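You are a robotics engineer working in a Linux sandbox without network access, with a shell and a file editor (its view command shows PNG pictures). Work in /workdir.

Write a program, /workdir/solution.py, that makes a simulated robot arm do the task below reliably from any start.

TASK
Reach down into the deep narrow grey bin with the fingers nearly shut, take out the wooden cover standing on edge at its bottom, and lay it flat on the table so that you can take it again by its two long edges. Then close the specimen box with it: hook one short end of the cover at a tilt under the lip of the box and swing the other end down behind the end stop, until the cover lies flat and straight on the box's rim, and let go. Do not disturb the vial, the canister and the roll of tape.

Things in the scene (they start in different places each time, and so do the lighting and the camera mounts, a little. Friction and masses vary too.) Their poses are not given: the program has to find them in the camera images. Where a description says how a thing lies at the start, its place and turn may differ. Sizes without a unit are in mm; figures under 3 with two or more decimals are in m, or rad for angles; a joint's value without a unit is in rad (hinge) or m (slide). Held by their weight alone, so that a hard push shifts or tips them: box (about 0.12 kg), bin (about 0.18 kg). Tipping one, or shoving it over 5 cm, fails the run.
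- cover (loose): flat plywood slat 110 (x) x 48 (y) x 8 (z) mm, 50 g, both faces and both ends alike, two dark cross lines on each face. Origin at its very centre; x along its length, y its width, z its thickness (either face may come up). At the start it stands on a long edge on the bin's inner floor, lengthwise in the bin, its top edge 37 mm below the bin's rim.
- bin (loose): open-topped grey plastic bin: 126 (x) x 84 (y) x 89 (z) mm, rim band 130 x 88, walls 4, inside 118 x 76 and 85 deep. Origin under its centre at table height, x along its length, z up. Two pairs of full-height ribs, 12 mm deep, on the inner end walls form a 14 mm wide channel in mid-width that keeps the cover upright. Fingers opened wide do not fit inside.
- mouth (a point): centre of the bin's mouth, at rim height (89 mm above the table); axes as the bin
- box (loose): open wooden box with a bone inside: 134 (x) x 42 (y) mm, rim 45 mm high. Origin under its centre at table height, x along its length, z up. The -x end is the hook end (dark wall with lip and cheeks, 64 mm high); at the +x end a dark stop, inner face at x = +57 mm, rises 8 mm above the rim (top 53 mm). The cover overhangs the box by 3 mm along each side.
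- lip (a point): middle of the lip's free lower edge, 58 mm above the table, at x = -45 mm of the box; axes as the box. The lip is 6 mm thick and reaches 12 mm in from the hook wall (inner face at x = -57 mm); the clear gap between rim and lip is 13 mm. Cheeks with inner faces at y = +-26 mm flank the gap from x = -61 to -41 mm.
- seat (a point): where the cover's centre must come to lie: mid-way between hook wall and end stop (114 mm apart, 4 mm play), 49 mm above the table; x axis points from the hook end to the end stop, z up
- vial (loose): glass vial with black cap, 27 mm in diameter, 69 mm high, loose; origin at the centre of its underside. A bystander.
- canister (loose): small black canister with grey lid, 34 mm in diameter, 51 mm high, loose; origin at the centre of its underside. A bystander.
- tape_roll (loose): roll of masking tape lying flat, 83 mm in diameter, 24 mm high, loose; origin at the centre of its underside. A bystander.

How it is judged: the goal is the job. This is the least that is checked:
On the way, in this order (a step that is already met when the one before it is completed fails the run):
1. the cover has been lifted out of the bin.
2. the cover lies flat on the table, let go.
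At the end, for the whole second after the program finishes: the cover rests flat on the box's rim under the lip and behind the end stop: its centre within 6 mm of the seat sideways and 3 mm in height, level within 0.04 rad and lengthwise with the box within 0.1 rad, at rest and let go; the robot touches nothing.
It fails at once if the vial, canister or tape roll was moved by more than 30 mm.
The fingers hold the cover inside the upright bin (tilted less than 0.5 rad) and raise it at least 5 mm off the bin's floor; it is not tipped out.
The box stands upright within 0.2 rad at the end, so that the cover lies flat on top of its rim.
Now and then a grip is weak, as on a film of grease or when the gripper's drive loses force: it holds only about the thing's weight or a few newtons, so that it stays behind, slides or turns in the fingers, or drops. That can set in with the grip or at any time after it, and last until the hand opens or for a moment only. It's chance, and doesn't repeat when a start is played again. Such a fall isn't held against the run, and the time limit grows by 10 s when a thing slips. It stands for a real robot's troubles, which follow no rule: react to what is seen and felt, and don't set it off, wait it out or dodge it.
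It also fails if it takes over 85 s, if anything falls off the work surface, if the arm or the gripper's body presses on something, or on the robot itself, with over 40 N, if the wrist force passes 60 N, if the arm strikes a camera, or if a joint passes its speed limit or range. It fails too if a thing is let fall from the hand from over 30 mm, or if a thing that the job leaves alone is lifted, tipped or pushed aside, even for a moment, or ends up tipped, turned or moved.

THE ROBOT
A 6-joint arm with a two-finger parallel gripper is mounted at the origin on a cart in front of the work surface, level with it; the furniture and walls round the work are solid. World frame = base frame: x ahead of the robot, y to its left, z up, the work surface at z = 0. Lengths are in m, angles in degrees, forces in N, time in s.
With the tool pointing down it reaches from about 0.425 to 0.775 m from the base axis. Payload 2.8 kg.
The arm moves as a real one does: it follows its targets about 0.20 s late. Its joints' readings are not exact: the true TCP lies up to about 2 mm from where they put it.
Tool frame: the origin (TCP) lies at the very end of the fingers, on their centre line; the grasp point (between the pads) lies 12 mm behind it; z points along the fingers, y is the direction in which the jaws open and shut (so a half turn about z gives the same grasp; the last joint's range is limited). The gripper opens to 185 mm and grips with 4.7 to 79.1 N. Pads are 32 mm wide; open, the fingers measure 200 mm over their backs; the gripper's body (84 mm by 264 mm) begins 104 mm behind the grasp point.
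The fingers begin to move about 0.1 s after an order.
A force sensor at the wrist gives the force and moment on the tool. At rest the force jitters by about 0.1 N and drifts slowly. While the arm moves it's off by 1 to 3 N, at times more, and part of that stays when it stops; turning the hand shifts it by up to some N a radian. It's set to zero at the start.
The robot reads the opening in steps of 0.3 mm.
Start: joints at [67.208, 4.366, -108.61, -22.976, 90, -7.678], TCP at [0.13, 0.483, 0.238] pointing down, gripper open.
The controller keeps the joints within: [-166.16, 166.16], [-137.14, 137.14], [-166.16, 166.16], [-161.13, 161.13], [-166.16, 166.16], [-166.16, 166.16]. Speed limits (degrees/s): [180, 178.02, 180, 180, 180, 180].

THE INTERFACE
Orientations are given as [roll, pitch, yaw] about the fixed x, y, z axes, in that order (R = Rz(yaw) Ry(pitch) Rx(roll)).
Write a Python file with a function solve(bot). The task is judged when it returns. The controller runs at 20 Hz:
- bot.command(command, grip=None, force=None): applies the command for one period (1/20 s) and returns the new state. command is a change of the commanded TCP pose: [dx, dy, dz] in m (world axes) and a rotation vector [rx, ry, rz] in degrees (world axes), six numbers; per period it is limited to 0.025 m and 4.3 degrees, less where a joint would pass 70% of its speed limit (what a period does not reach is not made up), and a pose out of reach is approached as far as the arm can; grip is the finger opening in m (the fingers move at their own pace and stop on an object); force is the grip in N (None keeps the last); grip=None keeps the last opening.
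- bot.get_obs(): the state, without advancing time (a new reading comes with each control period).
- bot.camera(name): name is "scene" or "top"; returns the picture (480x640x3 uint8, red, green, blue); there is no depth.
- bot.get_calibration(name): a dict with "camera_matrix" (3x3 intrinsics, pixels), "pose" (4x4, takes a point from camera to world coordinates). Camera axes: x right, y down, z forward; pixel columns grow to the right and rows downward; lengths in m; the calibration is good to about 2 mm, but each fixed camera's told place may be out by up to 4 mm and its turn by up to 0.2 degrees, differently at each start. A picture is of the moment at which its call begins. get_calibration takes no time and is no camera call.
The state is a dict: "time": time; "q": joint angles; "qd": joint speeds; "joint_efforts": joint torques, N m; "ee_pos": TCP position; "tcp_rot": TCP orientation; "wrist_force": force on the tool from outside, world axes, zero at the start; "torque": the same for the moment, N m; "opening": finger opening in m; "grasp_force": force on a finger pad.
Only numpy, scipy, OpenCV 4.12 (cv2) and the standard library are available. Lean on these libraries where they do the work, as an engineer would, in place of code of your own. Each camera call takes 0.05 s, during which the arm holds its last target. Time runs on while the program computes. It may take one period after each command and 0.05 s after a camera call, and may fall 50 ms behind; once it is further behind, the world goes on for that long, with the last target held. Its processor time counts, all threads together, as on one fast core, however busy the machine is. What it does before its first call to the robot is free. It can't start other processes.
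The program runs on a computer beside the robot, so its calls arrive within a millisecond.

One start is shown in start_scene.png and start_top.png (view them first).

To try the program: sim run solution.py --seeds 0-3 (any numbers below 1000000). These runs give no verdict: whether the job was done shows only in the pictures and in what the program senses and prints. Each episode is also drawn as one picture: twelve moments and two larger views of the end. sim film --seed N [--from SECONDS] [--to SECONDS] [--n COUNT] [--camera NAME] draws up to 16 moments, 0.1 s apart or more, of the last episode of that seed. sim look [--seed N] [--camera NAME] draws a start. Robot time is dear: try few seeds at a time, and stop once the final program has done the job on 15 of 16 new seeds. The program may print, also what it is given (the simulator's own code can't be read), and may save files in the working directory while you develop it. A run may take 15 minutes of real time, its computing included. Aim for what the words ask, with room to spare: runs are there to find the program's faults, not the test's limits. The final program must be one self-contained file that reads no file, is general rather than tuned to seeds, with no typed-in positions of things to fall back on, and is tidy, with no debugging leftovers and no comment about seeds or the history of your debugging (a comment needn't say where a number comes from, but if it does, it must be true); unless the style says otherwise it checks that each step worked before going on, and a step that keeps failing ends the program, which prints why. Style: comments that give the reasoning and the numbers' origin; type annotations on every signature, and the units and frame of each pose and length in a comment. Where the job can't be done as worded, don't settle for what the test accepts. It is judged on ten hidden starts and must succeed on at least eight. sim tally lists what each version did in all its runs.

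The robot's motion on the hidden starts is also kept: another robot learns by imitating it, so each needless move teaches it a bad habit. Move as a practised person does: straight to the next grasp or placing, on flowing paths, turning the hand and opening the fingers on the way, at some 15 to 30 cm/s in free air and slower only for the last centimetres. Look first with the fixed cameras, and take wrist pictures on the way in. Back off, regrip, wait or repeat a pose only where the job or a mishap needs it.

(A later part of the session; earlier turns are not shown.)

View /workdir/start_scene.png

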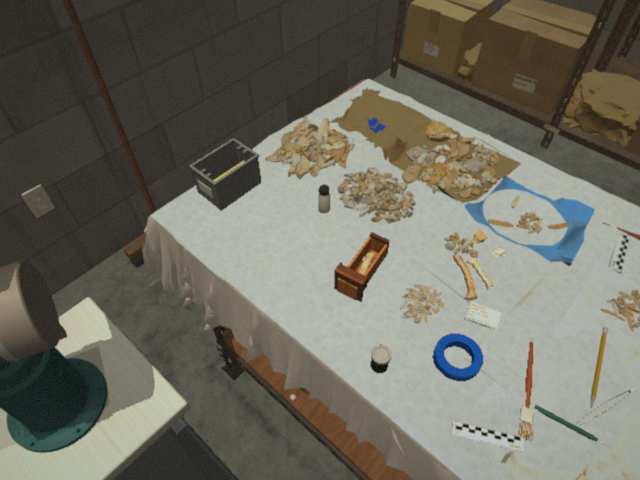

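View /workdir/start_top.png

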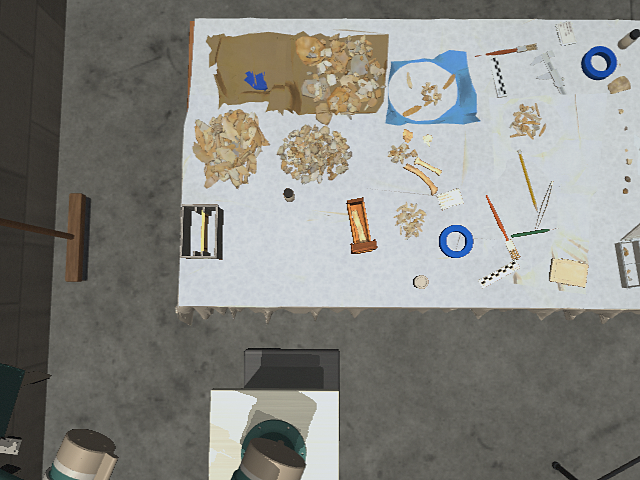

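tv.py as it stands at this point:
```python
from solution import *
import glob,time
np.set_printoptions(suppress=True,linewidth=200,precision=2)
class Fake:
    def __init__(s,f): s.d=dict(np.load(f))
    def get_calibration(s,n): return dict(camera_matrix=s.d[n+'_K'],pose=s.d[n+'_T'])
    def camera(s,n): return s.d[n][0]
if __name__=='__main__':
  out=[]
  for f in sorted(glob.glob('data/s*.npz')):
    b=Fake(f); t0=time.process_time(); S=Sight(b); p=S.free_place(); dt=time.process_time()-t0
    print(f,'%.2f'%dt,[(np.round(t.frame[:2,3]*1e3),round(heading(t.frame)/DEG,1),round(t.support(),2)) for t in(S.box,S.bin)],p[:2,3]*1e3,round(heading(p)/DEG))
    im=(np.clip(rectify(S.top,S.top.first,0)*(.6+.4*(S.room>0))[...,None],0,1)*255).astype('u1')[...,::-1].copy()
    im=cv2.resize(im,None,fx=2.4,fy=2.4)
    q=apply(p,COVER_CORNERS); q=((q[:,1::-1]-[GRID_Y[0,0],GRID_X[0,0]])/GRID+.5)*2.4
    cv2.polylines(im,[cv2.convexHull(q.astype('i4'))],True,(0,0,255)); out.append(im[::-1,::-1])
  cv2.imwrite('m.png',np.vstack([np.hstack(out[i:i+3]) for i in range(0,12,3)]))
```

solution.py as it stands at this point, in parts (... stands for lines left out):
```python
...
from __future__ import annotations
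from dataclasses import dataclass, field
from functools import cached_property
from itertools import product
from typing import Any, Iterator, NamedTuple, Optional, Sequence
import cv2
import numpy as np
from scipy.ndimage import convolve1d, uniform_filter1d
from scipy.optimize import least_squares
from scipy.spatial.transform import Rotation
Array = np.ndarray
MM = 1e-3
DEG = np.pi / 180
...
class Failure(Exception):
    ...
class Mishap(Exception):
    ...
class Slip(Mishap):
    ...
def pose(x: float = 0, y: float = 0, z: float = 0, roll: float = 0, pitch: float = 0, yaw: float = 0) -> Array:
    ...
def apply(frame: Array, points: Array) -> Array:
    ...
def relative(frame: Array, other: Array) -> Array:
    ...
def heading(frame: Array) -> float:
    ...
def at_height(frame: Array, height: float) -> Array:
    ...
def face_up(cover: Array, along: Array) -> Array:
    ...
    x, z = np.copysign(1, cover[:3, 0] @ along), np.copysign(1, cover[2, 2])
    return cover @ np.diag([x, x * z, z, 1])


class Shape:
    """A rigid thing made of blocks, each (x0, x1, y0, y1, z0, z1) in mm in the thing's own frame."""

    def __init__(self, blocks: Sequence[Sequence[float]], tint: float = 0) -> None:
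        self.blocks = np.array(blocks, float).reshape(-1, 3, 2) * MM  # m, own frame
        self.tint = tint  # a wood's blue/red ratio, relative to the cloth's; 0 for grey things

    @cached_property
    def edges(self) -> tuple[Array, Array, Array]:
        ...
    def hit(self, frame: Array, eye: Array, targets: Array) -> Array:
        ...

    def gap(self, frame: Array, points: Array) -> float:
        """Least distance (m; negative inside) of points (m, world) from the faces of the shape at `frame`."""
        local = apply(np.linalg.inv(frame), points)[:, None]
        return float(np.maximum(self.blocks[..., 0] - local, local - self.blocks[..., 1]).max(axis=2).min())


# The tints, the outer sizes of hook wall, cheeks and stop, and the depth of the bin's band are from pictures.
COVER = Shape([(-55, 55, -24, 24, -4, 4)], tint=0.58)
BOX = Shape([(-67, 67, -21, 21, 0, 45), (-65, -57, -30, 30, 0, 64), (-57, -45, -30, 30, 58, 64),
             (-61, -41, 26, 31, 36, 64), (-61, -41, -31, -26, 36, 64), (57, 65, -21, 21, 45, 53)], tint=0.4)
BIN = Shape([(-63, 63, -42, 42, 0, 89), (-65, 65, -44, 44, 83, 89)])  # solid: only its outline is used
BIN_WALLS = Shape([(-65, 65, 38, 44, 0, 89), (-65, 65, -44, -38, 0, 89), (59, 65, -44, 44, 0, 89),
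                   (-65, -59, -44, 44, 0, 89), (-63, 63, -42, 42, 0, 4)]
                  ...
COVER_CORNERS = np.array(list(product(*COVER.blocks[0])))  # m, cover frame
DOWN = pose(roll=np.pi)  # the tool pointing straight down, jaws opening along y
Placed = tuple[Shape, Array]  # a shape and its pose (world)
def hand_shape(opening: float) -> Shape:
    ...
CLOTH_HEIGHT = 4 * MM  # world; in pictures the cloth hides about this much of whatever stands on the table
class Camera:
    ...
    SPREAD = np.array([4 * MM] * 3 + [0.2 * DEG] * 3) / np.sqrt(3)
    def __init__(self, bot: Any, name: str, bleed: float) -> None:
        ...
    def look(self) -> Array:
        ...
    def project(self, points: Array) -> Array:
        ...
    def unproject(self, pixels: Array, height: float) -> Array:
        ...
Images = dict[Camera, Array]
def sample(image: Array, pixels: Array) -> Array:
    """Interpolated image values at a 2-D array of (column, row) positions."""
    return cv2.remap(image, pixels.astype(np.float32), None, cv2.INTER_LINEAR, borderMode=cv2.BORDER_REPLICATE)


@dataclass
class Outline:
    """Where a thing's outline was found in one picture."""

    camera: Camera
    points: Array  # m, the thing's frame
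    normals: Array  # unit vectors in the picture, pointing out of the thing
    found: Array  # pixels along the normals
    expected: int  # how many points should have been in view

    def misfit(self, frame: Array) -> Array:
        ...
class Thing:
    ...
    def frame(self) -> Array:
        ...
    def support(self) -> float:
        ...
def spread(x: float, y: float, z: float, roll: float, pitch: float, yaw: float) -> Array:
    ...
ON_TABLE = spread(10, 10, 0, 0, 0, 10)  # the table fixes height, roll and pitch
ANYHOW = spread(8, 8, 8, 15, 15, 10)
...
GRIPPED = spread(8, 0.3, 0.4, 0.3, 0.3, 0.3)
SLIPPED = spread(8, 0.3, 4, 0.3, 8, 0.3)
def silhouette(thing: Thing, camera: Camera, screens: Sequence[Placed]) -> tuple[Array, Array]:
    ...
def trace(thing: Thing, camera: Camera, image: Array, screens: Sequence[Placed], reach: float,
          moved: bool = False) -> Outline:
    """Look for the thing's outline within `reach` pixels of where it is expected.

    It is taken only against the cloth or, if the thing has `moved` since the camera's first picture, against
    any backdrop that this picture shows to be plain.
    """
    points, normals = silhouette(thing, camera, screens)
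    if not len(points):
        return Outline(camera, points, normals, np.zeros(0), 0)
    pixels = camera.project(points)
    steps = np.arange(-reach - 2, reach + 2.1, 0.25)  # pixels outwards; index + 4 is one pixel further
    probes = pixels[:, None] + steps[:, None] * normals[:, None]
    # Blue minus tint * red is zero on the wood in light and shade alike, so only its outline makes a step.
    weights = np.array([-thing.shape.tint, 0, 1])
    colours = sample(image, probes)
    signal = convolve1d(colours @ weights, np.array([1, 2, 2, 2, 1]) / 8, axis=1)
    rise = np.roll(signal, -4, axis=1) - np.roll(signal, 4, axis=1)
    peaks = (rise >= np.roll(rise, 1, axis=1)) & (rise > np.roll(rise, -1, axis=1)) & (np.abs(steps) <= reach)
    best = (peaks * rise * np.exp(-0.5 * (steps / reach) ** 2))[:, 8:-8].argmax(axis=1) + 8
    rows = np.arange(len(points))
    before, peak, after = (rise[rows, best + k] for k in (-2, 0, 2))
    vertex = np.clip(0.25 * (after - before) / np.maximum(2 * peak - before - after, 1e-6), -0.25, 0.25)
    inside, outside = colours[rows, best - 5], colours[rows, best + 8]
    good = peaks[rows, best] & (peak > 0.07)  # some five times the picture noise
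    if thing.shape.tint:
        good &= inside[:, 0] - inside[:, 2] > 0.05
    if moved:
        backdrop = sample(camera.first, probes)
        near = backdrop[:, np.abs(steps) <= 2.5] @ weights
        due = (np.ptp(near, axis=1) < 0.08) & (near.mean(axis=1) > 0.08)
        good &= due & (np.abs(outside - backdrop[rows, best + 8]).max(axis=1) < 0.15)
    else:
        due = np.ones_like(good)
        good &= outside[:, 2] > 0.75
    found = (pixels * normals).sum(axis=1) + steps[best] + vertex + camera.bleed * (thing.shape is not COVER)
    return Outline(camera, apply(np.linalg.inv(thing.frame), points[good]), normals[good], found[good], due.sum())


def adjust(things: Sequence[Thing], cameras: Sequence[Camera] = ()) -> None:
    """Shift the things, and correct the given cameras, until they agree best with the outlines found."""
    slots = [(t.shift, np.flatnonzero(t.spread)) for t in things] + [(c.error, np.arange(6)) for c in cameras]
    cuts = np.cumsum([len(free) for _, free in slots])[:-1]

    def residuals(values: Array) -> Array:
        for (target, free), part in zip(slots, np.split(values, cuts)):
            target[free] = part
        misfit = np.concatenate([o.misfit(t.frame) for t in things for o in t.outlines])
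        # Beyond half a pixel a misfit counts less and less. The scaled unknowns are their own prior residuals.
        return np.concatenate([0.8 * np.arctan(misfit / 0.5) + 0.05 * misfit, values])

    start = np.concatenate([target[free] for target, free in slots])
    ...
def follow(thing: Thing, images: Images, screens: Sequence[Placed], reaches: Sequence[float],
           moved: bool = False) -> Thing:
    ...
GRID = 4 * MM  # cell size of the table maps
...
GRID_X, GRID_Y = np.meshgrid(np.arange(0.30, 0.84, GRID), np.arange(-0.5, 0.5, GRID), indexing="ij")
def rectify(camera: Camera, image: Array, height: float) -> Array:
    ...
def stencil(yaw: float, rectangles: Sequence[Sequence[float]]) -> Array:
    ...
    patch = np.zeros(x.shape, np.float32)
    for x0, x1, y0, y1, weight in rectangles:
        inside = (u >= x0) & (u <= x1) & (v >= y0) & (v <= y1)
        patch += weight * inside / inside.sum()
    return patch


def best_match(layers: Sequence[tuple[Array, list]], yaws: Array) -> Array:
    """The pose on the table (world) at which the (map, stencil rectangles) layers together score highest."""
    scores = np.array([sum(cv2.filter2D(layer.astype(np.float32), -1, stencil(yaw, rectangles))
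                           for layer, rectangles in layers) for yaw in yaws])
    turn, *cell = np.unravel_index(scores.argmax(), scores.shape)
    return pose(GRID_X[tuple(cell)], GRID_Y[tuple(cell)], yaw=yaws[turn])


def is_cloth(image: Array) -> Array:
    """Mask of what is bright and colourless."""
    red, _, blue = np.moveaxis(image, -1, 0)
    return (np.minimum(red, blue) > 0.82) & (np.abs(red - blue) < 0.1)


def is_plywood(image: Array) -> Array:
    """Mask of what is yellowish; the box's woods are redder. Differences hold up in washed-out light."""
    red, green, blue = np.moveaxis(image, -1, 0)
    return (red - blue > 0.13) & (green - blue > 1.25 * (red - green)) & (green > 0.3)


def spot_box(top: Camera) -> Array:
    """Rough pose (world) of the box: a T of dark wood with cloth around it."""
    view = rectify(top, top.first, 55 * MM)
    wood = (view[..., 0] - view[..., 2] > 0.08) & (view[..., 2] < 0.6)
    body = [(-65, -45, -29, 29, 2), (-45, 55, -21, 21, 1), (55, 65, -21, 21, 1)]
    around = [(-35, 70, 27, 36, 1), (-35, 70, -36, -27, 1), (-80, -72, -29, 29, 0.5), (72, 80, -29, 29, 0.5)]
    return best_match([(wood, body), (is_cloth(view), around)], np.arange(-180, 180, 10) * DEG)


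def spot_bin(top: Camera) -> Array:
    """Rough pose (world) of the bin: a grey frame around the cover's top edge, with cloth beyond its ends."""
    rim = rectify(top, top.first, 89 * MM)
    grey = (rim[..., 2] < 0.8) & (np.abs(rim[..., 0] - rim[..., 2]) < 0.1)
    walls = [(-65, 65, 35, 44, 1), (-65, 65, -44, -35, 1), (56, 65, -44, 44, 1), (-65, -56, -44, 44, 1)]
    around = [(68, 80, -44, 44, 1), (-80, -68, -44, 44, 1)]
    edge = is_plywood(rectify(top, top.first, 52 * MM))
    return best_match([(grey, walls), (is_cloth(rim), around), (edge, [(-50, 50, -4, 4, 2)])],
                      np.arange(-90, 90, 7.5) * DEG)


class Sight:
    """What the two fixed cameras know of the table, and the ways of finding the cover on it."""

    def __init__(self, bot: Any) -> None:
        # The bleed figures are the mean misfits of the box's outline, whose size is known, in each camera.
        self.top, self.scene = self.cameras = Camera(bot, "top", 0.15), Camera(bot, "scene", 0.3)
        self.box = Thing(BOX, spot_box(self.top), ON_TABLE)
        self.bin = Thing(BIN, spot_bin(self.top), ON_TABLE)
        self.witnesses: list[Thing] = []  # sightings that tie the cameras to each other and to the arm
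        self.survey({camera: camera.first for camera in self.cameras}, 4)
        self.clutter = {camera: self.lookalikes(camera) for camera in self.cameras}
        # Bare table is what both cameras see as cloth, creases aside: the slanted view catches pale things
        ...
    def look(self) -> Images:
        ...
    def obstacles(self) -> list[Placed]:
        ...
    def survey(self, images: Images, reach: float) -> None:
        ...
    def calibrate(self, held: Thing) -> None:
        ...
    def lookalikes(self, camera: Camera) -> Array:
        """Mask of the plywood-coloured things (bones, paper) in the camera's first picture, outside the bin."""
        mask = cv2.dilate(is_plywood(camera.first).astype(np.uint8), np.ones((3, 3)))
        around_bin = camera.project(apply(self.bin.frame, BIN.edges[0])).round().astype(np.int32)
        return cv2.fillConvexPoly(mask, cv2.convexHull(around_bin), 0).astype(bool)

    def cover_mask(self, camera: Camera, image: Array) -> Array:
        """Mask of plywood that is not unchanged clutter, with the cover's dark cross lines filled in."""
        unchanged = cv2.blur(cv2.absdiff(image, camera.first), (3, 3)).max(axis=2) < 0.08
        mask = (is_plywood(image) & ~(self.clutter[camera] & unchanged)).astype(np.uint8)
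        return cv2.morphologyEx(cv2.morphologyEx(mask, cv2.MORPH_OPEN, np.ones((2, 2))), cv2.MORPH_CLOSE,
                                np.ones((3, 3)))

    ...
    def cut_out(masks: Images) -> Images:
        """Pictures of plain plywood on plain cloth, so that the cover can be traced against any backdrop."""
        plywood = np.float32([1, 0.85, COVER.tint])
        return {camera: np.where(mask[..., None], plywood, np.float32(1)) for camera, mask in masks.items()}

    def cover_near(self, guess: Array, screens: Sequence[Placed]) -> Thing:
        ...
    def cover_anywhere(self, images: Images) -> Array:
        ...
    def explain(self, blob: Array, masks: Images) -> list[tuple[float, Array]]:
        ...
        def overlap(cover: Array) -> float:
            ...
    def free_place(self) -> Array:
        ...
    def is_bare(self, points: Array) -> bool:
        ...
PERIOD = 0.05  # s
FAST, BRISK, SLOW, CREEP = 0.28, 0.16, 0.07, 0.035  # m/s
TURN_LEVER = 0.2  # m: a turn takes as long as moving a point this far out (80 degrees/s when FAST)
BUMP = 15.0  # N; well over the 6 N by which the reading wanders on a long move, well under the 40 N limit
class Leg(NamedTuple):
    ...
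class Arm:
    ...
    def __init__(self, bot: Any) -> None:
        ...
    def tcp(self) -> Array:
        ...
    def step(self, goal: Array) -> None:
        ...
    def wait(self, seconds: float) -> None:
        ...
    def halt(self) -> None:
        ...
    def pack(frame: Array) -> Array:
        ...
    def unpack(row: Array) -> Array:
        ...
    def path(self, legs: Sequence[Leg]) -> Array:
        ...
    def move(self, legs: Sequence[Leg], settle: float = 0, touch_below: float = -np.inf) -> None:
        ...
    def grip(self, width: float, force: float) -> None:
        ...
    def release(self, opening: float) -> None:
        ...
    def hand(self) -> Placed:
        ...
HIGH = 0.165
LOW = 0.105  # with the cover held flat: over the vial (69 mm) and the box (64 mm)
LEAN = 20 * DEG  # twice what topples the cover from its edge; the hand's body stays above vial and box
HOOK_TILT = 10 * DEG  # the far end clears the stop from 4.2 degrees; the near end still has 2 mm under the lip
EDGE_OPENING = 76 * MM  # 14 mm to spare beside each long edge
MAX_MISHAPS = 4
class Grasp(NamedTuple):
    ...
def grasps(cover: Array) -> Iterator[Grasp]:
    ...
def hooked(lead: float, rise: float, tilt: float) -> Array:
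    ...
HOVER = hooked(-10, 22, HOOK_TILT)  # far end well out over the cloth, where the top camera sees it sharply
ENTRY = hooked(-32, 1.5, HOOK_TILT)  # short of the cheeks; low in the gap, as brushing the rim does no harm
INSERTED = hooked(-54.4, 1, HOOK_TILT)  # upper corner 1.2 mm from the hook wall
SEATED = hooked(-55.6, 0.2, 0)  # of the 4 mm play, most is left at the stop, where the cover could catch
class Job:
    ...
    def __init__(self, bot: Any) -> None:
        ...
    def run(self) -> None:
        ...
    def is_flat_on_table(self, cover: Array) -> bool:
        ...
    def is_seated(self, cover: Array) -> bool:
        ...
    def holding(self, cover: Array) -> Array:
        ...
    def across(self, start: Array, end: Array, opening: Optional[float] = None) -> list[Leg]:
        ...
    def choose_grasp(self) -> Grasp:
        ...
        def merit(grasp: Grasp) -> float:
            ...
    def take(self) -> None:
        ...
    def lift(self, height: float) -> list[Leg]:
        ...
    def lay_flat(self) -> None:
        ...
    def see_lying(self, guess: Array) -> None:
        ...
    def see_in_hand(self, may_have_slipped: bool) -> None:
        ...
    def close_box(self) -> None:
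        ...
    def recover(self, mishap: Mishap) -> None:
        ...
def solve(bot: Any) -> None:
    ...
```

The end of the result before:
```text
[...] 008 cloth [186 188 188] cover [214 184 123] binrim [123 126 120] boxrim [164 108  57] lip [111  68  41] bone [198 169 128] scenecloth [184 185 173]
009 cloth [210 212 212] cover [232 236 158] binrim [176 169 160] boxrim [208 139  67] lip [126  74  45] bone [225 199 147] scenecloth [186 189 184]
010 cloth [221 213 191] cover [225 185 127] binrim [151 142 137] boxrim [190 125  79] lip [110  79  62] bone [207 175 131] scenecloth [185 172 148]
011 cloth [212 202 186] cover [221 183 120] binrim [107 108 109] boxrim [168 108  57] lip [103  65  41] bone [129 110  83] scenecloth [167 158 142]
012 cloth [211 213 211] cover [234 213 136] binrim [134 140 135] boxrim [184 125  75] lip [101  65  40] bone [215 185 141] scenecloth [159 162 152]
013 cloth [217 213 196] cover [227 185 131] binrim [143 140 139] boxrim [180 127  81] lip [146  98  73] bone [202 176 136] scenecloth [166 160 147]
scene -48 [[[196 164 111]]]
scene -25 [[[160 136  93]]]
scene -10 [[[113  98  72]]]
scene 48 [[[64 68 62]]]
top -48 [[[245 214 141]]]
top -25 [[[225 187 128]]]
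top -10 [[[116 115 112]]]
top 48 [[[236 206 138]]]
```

```bash
cd /workdir; python3 - <<'E'
s=open('solution.py').read()
def rep(a,b,n=1):
    global s
    assert s.count(a)>=1,a
    s=s.replace(a,b)
rep('''tint: float = 0) -> None:''','''wooden: bool = False) -> None:''')
rep('''        self.tint = tint  # a wood's blue/red ratio, relative to the cloth's; 0 for grey things
''','''        self.wooden = wooden
''')
rep("tint=0.58","wooden=True");rep("tint=0.4","wooden=True")
rep("# The tints, the outer","# The outer")
rep('''    # Blue minus tint * red is zero on the wood in light and shade alike, so only its outline makes a step.
    weights = np.array([-thing.shape.tint, 0, 1])
    colours = sample(image, probes)
''','''    colours = sample(image, probes)
    # With the wood's own blue/red ratio as the tint, blue - tint * red is zero on it in light and shade alike,
    # so only its outline makes a step.
    red, _, blue = colours[:, steps < -1.5].reshape(-1, 3).T
    wood = (blue < 0.8 * red) & (red > 0.3) & thing.shape.wooden
    weights = np.array([-np.median(blue[wood] / red[wood]) if wood.any() else 0, 0, 1])
''')
rep("if thing.shape.tint:","if thing.shape.wooden:")
rep('''    found: Array  # pixels along the normals
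''','''    found: Array  # pixels along the normals
    trust: Array  # 0 to 1, by each point's contrast
''')
rep("normals, np.zeros(0), 0)","normals, np.zeros(0), np.zeros(0), 0)")
rep('''    return Outline(camera, apply(np.linalg.inv(thing.frame), points[good]), normals[good], found[good], due.sum())''',
'''    return Outline(camera, apply(np.linalg.inv(thing.frame), points[good]), normals[good], found[good],
                   np.minimum(peak[good] / 0.25, 1), int(due.sum()))''')
rep('''[:-1]

    def residuals''','''[:-1]
    trust = np.concatenate([o.trust for t in things for o in t.outlines])

    def residuals''')
rep("[0.8 * np.arctan(misfit / 0.5) + 0.05 * misfit, values]","[trust * (0.8 * np.arctan(misfit / 0.5) + 0.05 * misfit), values]")
rep("[1, 0.85, COVER.tint]","[1, 0.85, 0.6]")
a=s.index('def best_match'); b=s.index('class Sight')
s=s[:a]+'''def best_match(layers: Sequence[tuple[Array, list]], yaws: Array) -> Array:
    """The pose on the table (world) that best fits all of the (mask map, stencil rectangles) layers at once."""
    scores = np.array([np.prod([cv2.filter2D(mask.astype(np.float32), -1, stencil(yaw, rectangles))
                                for mask, rectangles in layers], axis=0) for yaw in yaws])
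    turn, *cell = np.unravel_index(scores.argmax(), scores.shape)
    return pose(GRID_X[tuple(cell)], GRID_Y[tuple(cell)], yaw=yaws[turn])


def is_cloth(image: Array) -> Array:
    """Mask of what is about as bright and as colourless as the cloth."""
    red, _, blue = np.moveaxis(image, -1, 0)
    return (np.minimum(red, blue) > 0.82) & (np.abs(red - blue) < 0.1)


def is_wood(camera: Camera, image: Array) -> Array:
    """Mask of warm colours. In pictures the woods have blue/red under 0.7, the bin and the cloth over 0.77."""
    red, _, blue = np.moveaxis(image, -1, 0)
    return blue < min(0.86, 0.78 * camera.white[0] / camera.white[2]) * red


def is_plywood(camera: Camera, image: Array) -> Array:
    """Mask of the yellower woods. In pictures green/red is over 0.8 on the cover and under 0.73 on the box."""
    red, green, blue = np.moveaxis(image * camera.white, -1, 0)
    yellow = (green > 0.77 * red) & (green - blue > 1.1 * (red - green))  # the latter rejects box-cloth blends
    return is_wood(camera, image) & yellow & (image[..., 1] > 0.3)


def spot_box(top: Camera) -> Array:
    """Rough pose (world) of the box: a T of wood with cloth around it."""
    view = rectify(top, top.first, 55 * MM)
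    body = [(-65, -45, -31, 31, 2), (-45, 55, -21, 21, 1), (55, 65, -21, 21, 1)]
    around = [(-35, 70, 25, 34, 1), (-35, 70, -34, -25, 1), (-80, -72, -29, 29, 0.5), (72, 80, -29, 29, 0.5)]
    return best_match([(is_wood(top, view), body), (is_cloth(view), around)], np.arange(-180, 180, 10) * DEG)


def spot_bin(top: Camera) -> Array:
    """Rough pose (world) of the bin: a grey frame around the cover's top edge, with cloth beyond its ends."""
    rim = rectify(top, top.first, 89 * MM)
    grey = (rim[..., 2] < 0.85) & ~is_wood(top, rim)
    walls = [(-65, 65, 35, 44, 1), (-65, 65, -44, -35, 1), (56, 65, -44, 44, 1), (-65, -56, -44, 44, 1)]
    around = [(68, 80, -44, 44, 1), (-80, -68, -44, 44, 1)]
    edge = is_wood(top, rectify(top, top.first, 52 * MM))
    return best_match([(grey, walls), (is_cloth(rim), around), (edge, [(-50, 50, -6, 6, 1)])],
                      np.arange(-90, 90, 7.5) * DEG)


'''+s[b:]
rep("is_plywood(camera.first)","is_plywood(camera, camera.first)");rep("is_plywood(image)","is_plywood(camera, image)")
open('solution.py','w').write(s)
E
cat > zz.py <<'E'
from tv import *
import solution,sys
def bm(layers,yaws):
    sc=np.array([np.prod([cv2.filter2D(l.astype(np.float32),-1,stencil(y,r)) for l,r in layers],0) for y in yaws]); m=sc.max(0)
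    c=np.unravel_index(m.argmax(),m.shape); far=np.hypot(GRID_X-GRID_X[c],GRID_Y-GRID_Y[c])>.03; c2=np.unravel_index((m*far).argmax(),m.shape)
    t=sc[:,c[0],c[1]].argmax(); flip=sc[(t+len(yaws)//2)%len(yaws)][~far].max()
    print('  best %.2f at %.3f %.3f %.0f | 2nd %.2f at %.3f %.3f | flip %.2f'%(m[c],GRID_X[c],GRID_Y[c],yaws[t]/DEG,m[c2],GRID_X[c2],GRID_Y[c2],flip),end='')
solution.best_match=bm
for f in sorted(glob.glob('data/s*.npz')):
    c=Camera(Fake(f),'top',0); print(f[-7:],end='');spot_box(c);spot_bin(c);print()
E
python3 zz.py; python3 tv.py
```

View /workdir/m.png

```text
000.npz  best 10.82 at 0.536 0.116 -20 | 2nd 6.63 at 0.608 0.132 | flip 8.96  best 7.06 at 0.536 -0.208 7 | 2nd 2.05 at 0.732 -0.100 | flip 0.57
001.npz  best 11.42 at 0.460 -0.144 20 | 2nd 6.52 at 0.424 -0.204 | flip 8.76  best 5.88 at 0.520 0.196 -7 | 2nd 1.95 at 0.764 0.196 | flip 0.65
002.npz  best 10.91 at 0.504 -0.156 0 | 2nd 6.79 at 0.452 -0.120 | flip 8.95  best 6.67 at 0.508 0.116 -22 | 2nd 2.10 at 0.764 0.184 | flip 0.66
003.npz  best 10.84 at 0.492 0.144 -20 | 2nd 6.50 at 0.612 -0.352 | flip 8.86  best 6.53 at 0.484 -0.216 -22 | 2nd 1.69 at 0.772 0.196 | flip 0.53
004.npz  best 11.80 at 0.448 -0.228 -10 | 2nd 6.28 at 0.500 -0.192 | flip 8.96  best 6.00 at 0.544 0.180 -22 | 2nd 2.27 at 0.728 -0.104 | flip 0.56
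005.npz  best 10.78 at 0.548 0.124 -20 | 2nd 6.90 at 0.836 -0.168 | flip 8.78  best 5.52 at 0.492 -0.204 -15 | 2nd 2.29 at 0.728 -0.064 | flip 0.41
006.npz  best 9.01 at 0.520 0.148 -10 | 2nd 5.75 at 0.456 0.116 | flip 6.64  best 3.74 at 0.536 -0.200 -7 | 2nd 2.25 at 0.732 -0.072 | flip 0.27
007.npz  best 10.52 at 0.460 0.180 10 | 2nd 6.03 at 0.412 0.132 | flip 7.43  best 5.01 at 0.572 -0.164 -7 | 2nd 2.07 at 0.728 -0.104 | flip 0.61
008.npz  best 11.43 at 0.520 -0.168 -10 | 2nd 6.63 at 0.460 -0.196 | flip 8.57  best 5.63 at 0.528 0.188 15 | 2nd 2.07 at 0.732 -0.100 | flip 0.56
009.npz  best 10.98 at 0.540 -0.128 10 | 2nd 6.56 at 0.500 -0.184 | flip 8.36  best 6.31 at 0.504 0.124 22 | 2nd 2.20 at 0.732 -0.100 | flip 0.62
010.npz  best 11.11 at 0.516 0.092 -20 | 2nd 6.70 at 0.476 0.144 | flip 8.43  best 6.58 at 0.564 -0.212 15 | 2nd 2.08 at 0.768 0.192 | flip 0.52
011.npz  best 10.85 at 0.532 0.120 -20 | 2nd 7.26 at 0.836 -0.072 | flip 8.86  best 5.31 at 0.444 -0.172 -22 | 2nd 2.22 at 0.724 -0.072 | flip 0.47
012.npz  best 10.71 at 0.528 -0.184 -20 | 2nd 6.48 at 0.468 -0.212 | flip 8.50  best 6.05 at 0.500 0.192 -15 | 2nd 2.15 at 0.728 -0.100 | flip 0.61
013.npz  best 11.26 at 0.496 -0.136 -10 | 2nd 6.61 at 0.436 -0.168 | flip 8.61  best 5.74 at 0.548 0.184 -22 | 2nd 2.02 at 0.732 -0.072 | flip 0.60
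data/s000.npz 0.49 [(array([535., 117.]), -22.2, 0.96), (array([ 531., -213.]), 8.4, 0.9)] [512. -52.] -22
data/s001.npz 0.69 [(array([ 464., -148.]), 21.1, 0.9), (array([521., 198.]), -4.2, 0.5)] [496.  48.] 21
data/s002.npz 0.72 [(array([ 508., -154.]), 3.8, 0.93), (array([512., 122.]), -22.6, 0.79)] [508. -12.] 4
data/s003.npz 0.71 [(array([491., 149.]), -18.8, 0.9), (array([ 482., -215.]), -21.4, 0.89)] [488.  20.] -19
data/s004.npz 0.69 [(array([ 450., -230.]), -9.7, 0.94), (array([546., 184.]), -21.2, 0.59)] [516.  56.] -10
data/s005.npz 0.70 [(array([549., 127.]), -19.0, 0.94), (array([ 492., -207.]), -14.3, 0.88)] [512. -24.] -19
data/s006.npz 0.73 [(array([519., 151.]), -5.4, 0.87), (array([ 540., -199.]), -5.1, 0.83)] [528.  -4.] -5
data/s007.npz 0.69 [(array([462., 184.]), 13.6, 0.78), (array([ 578., -164.]), -6.2, 0.73)] [496.  84.] 14
data/s008.npz 0.66 [(array([ 520., -167.]), -12.7, 0.88), (array([530., 193.]), 15.2, 0.53)] [476.  -8.] -13
data/s009.npz 0.71 [(array([ 537., -130.]), 12.6, 0.95), (array([503., 129.]), 20.2, 0.81)] [512.   4.] 13
data/s010.npz 0.69 [(array([515.,  93.]), -16.0, 0.95), (array([ 565., -216.]), 15.6, 0.88)] [536. -36.] -16
data/s011.npz 0.68 [(array([534., 125.]), -21.6, 0.92), (array([ 443., -170.]), -21.7, 0.99)] [496.  24.] -22
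data/s012.npz 0.69 [(array([ 528., -188.]), -14.8, 0.91), (array([501., 196.]), -18.2, 0.53)] [512.  40.] -15
data/s013.npz 0.71 [(array([ 492., -137.]), -11.0, 0.94), (array([550., 189.]), -23.3, 0.57)] [520.  20.] -11
```

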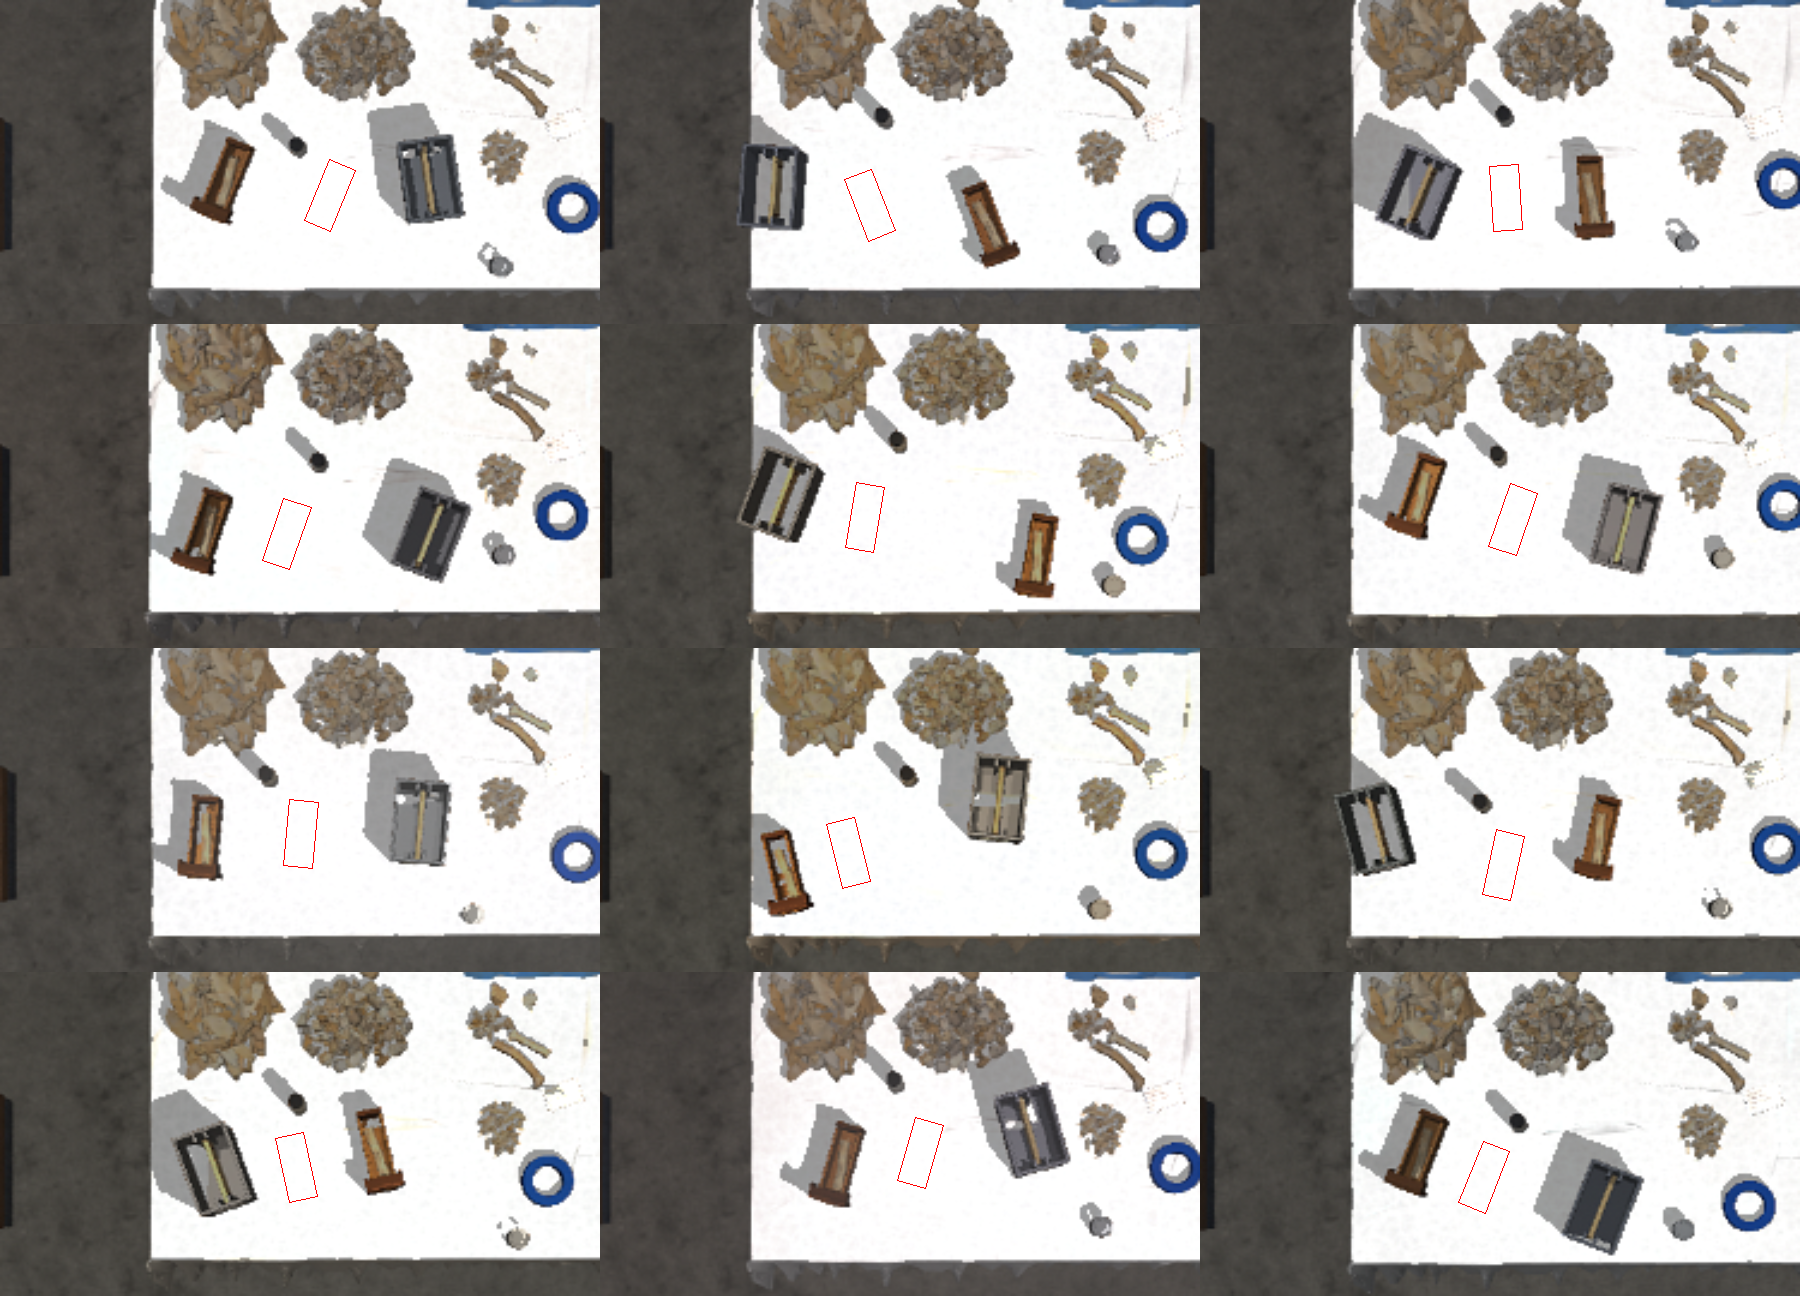

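```bash
cd /workdir; python3 - <<'E'
s=open('solution.py').read()
a='''    return best_match([(grey, walls), (is_cloth(rim), around), (edge, [(-50, 50, -6, 6, 1)])],
                      np.arange(-90, 90, 7.5) * DEG)'''
b='''    stripe, flanks = [(-50, 50, -6, 6, 1)], [(-50, 50, 16, 30, 1), (-50, 50, -30, -16, 1)]
    return best_match([(grey, walls), (is_cloth(rim), around), (edge, stripe), (~edge, flanks)],
                      np.arange(-90, 90, 7.5) * DEG)'''
assert a in s
open('solution.py','w').write(s.replace(a,b))
E
python3 zz.py | cut -c75-
mkdir -p logs; cat > dev.py <<'E'
import sys,pickle,glob,json,os
sys.path.insert(0,'/workdir')
import numpy as np
import solution as S
np.set_printoptions(suppress=True,linewidth=200,precision=2)
CFG=json.load(open('/workdir/cfg.json')) if os.path.exists('/workdir/cfg.json') else []
def p6(T): return np.r_[T[:3,3]*1e3,S.Rotation.from_matrix(T[:3,:3]).as_euler('xyz',degrees=True)]
class Rec:
    def __init__(s,bot): s.b=bot; s.log=[]; s.pics=[]; s.hook=None; s.job=None
    def get_obs(s): return s.b.get_obs()
    def get_calibration(s,n): return s.b.get_calibration(n)
    def camera(s,n):
        im=s.b.camera(n); s.pics.append((n,s.log[-1][0] if s.log else None,im)); return im
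    def command(s,c,g=None,f=None):
        if s.hook: c,g,f=s.hook(s,c,g,f)
        o=s.b.command(c,g,f); s.log.append((o,np.array(c),g,f,s.job.arm.goal.copy(),s.job.arm.trim.copy())); return o
def solve(bot):
    r=Rec(bot); fits=[]; k=len(glob.glob('/workdir/logs/*.pkl'))
    now=lambda: r.log[-1][0]['time'] if r.log else 0
    of=S.follow
    def follow(t,images,*a,**kw):
        of(t,images,*a,**kw)
        if t.shape is S.COVER and not quiet:
            print('   %.2f fit'%now(),t.shift*t.spread/S.spread(1,1,1,1,1,1),'sup %.2f'%t.support(),[(len(o.points),o.expected) for o in t.outlines])
            fits.append((len(r.pics),[(o.camera.name,o.camera.project(S.apply(t.frame,o.points)),o.normals,o.misfit(t.frame),o.camera.project(t.frame[:3,3])) for o in t.outlines]))
        return t
    quiet=[]
    S.follow=follow
    oe=S.Sight.cover_anywhere
    def ca(s,im):
        quiet.append(1)
        try: c=oe(s,im)
        finally: quiet.pop()
        print('   found',p6(c),'box',p6(s.box.frame)[[0,1,5]],'bin',p6(s.bin.frame)[[0,1,5]]); return c
    S.Sight.cover_anywhere=ca
    oc=S.Sight.calibrate
    def cal(s,h):
        b=s.box.frame; oc(s,h); print('   calib: held',h.shift*h.spread/S.spread(1,1,1,1,1,1),'sup %.2f'%h.support(),'box moved',p6(S.relative(b,s.box.frame))[[0,1,5]],'slip' if h.spread is S.SLIPPED else '')
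    S.Sight.calibrate=cal
    saved={}
    for n in('take','lay_flat','close_box','recover'):
        def w(n=n,f=getattr(S.Job,n)):
            saved[n]=f
            def g(j,*a):
                r.job=j; r.phase=n; t=now(); f(j,*a)
                if n=='take': print('%.2f-%.2f take'%(t,now()),j.grasp.kind,p6(j.in_hand))
                else: print('%.2f-%.2f'%(t,now()),n)
            return g
        setattr(S.Job,n,w())
    if CFG:
        import faults; r.hook=faults.make(CFG[k%len(CFG)]); print('fault',CFG[k%len(CFG)])
    try: S.solve(r)
    finally:
        S.follow=of;S.Sight.calibrate=oc;S.Sight.cover_anywhere=oe
        for n,f in saved.items(): setattr(S.Job,n,f)
        weak=[round(l[0]['time'],2) for l in r.log if l[2]==0 and 0.5<l[0]['grasp_force']<.7*l[3]]
        print('log',k,'weak',weak[:1],weak[-1:],len(weak))
        pickle.dump(dict(cal={n:bot.get_calibration(n) for n in('top','scene')},log=r.log,pics=r.pics,fits=fits),open('/workdir/logs/%03d.pkl'%k,'wb'))
E
sim run dev.py --seeds 0-1
```

```text
96  best 14.12 at 0.536 -0.208 7 | 2nd 4.01 at 0.504 -0.212 | flip 1.00
.76  best 11.76 at 0.520 0.196 -7 | 2nd 3.59 at 0.552 0.196 | flip 1.10
95  best 13.34 at 0.508 0.116 -22 | 2nd 2.99 at 0.536 0.104 | flip 1.12
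.86  best 13.05 at 0.484 -0.216 -22 | 2nd 2.98 at 0.456 -0.204 | flip 0.94
8.96  best 11.99 at 0.544 0.180 -22 | 2nd 3.08 at 0.572 0.168 | flip 0.96
.78  best 11.04 at 0.492 -0.204 -15 | 2nd 2.78 at 0.460 -0.196 | flip 0.75
4  best 7.47 at 0.536 -0.200 -7 | 2nd 2.68 at 0.728 -0.064 | flip 0.49
3  best 10.01 at 0.572 -0.164 -7 | 2nd 2.39 at 0.540 -0.160 | flip 1.10
8.57  best 11.27 at 0.528 0.188 15 | 2nd 3.56 at 0.560 0.196 | flip 1.00
.36  best 12.63 at 0.504 0.124 22 | 2nd 3.73 at 0.532 0.136 | flip 1.06
43  best 13.16 at 0.564 -0.212 15 | 2nd 3.00 at 0.596 -0.204 | flip 0.93
.86  best 10.62 at 0.444 -0.172 -22 | 2nd 2.61 at 0.472 -0.184 | flip 0.86
8.50  best 12.10 at 0.500 0.192 -15 | 2nd 3.24 at 0.532 0.184 | flip 1.02
8.61  best 11.48 at 0.548 0.184 -22 | 2nd 2.84 at 0.576 0.172 | flip 0.99
seed 0: ran (20.48 s, 0.73 s of it while the program computed)
  peaks (forces smoothed over 0.04 s; joint_speed as a share of its limit): {'wrist_N': 7.89, 'joint_speed': 0.55}
  printed:
    0.00-5.12 take faces [-0.26  0.   -5.34 90.    0.    0.  ]
       9.52 fit [ 2.44 -3.91  0.    0.    0.   -0.73] sup 0.61 [(5, 22), (23, 24)]
    5.12-9.52 lay_flat
    9.52-10.77 take edges [  1.15   0.    -3.03 180.    -0.02   0.  ]
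       10.82 fit [-0.03 -0.79 -0.95 -0.    0.03 -0.  ] sup 0.50 [(3, 18), (12, 12)]
       calib: held [-0.22  0.01 -0.06 -0.01 -0.02 -0.01] sup 0.43 box moved [-0.43  2.61  0.  ] 
       13.07 fit [ 0.43  1.   -0.06 -0.03 -2.05 -0.04] sup 0.97 [(41, 42), (49, 49)]
       calib: held [ 0.4   0.06  0.4  -0.02 -2.13 -0.01] sup 0.97 box moved [-0.05 -0.57 -0.02] slip
       16.97 fit [ 2.35 -3.65 -0.59 -3.35 -2.57 -1.85] sup 0.80 [(63, 64), (73, 74)]
    17.0 s: the cover is not seen seated
       found [535.17 113.19  51.12   3.06   1.47 156.09] box [535.08 117.26 -22.62] bin [ 531.93 -211.49    8.24]
    16.97-18.82 recover
    The cover is seated on the box.
    log 0 weak [] [] 0
seed 1: ran (17.17 s, 0.47 s of it while the program computed)
  peaks (forces smoothed over 0.04 s; joint_speed as a share of its limit): {'wrist_N': 7.82, 'joint_speed': 0.56}
  printed:
    0.00-3.92 take faces [-0.17  0.   -5.3  90.    0.    0.  ]
       8.22 fit [-1.17  6.73  0.    0.    0.    0.26] sup 0.94 [(31, 35), (43, 44)]
    3.92-8.22 lay_flat
    8.22-9.47 take edges [  0.72   0.    -3.28 180.    -0.02   0.  ]
       9.53 fit [-0.61  2.18 -0.39 -0.02 -1.07 -0.04] sup 0.97 [(32, 33), (27, 28)]
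       calib: held [-0.44  0.04  0.02 -0.02 -0.08  0.07] sup 0.97 box moved [ 0.1  -1.89 -0.04] 
       11.93 fit [ 0.04  0.38 -1.65 -0.01 -0.43  0.11] sup 0.90 [(53, 53), (16, 19)]
       calib: held [ 0.15  0.02 -0.05 -0.01 -0.01  0.22] sup 0.90 box moved [-0.14 -0.08 -0.02] 
       15.78 fit [ 1.33 -1.02 -1.91 -2.03 -1.54 -0.87] sup 0.93 [(57, 57), (66, 66)]
    9.47-15.78 close_box
    The cover is seated on the box.
    log 0 weak [] [] 0
seed 0 drawn, picture: /workdir/pics/film_17_0.png
seed 1 drawn, picture: /workdir/pics/film_17_1.png
2 run
```

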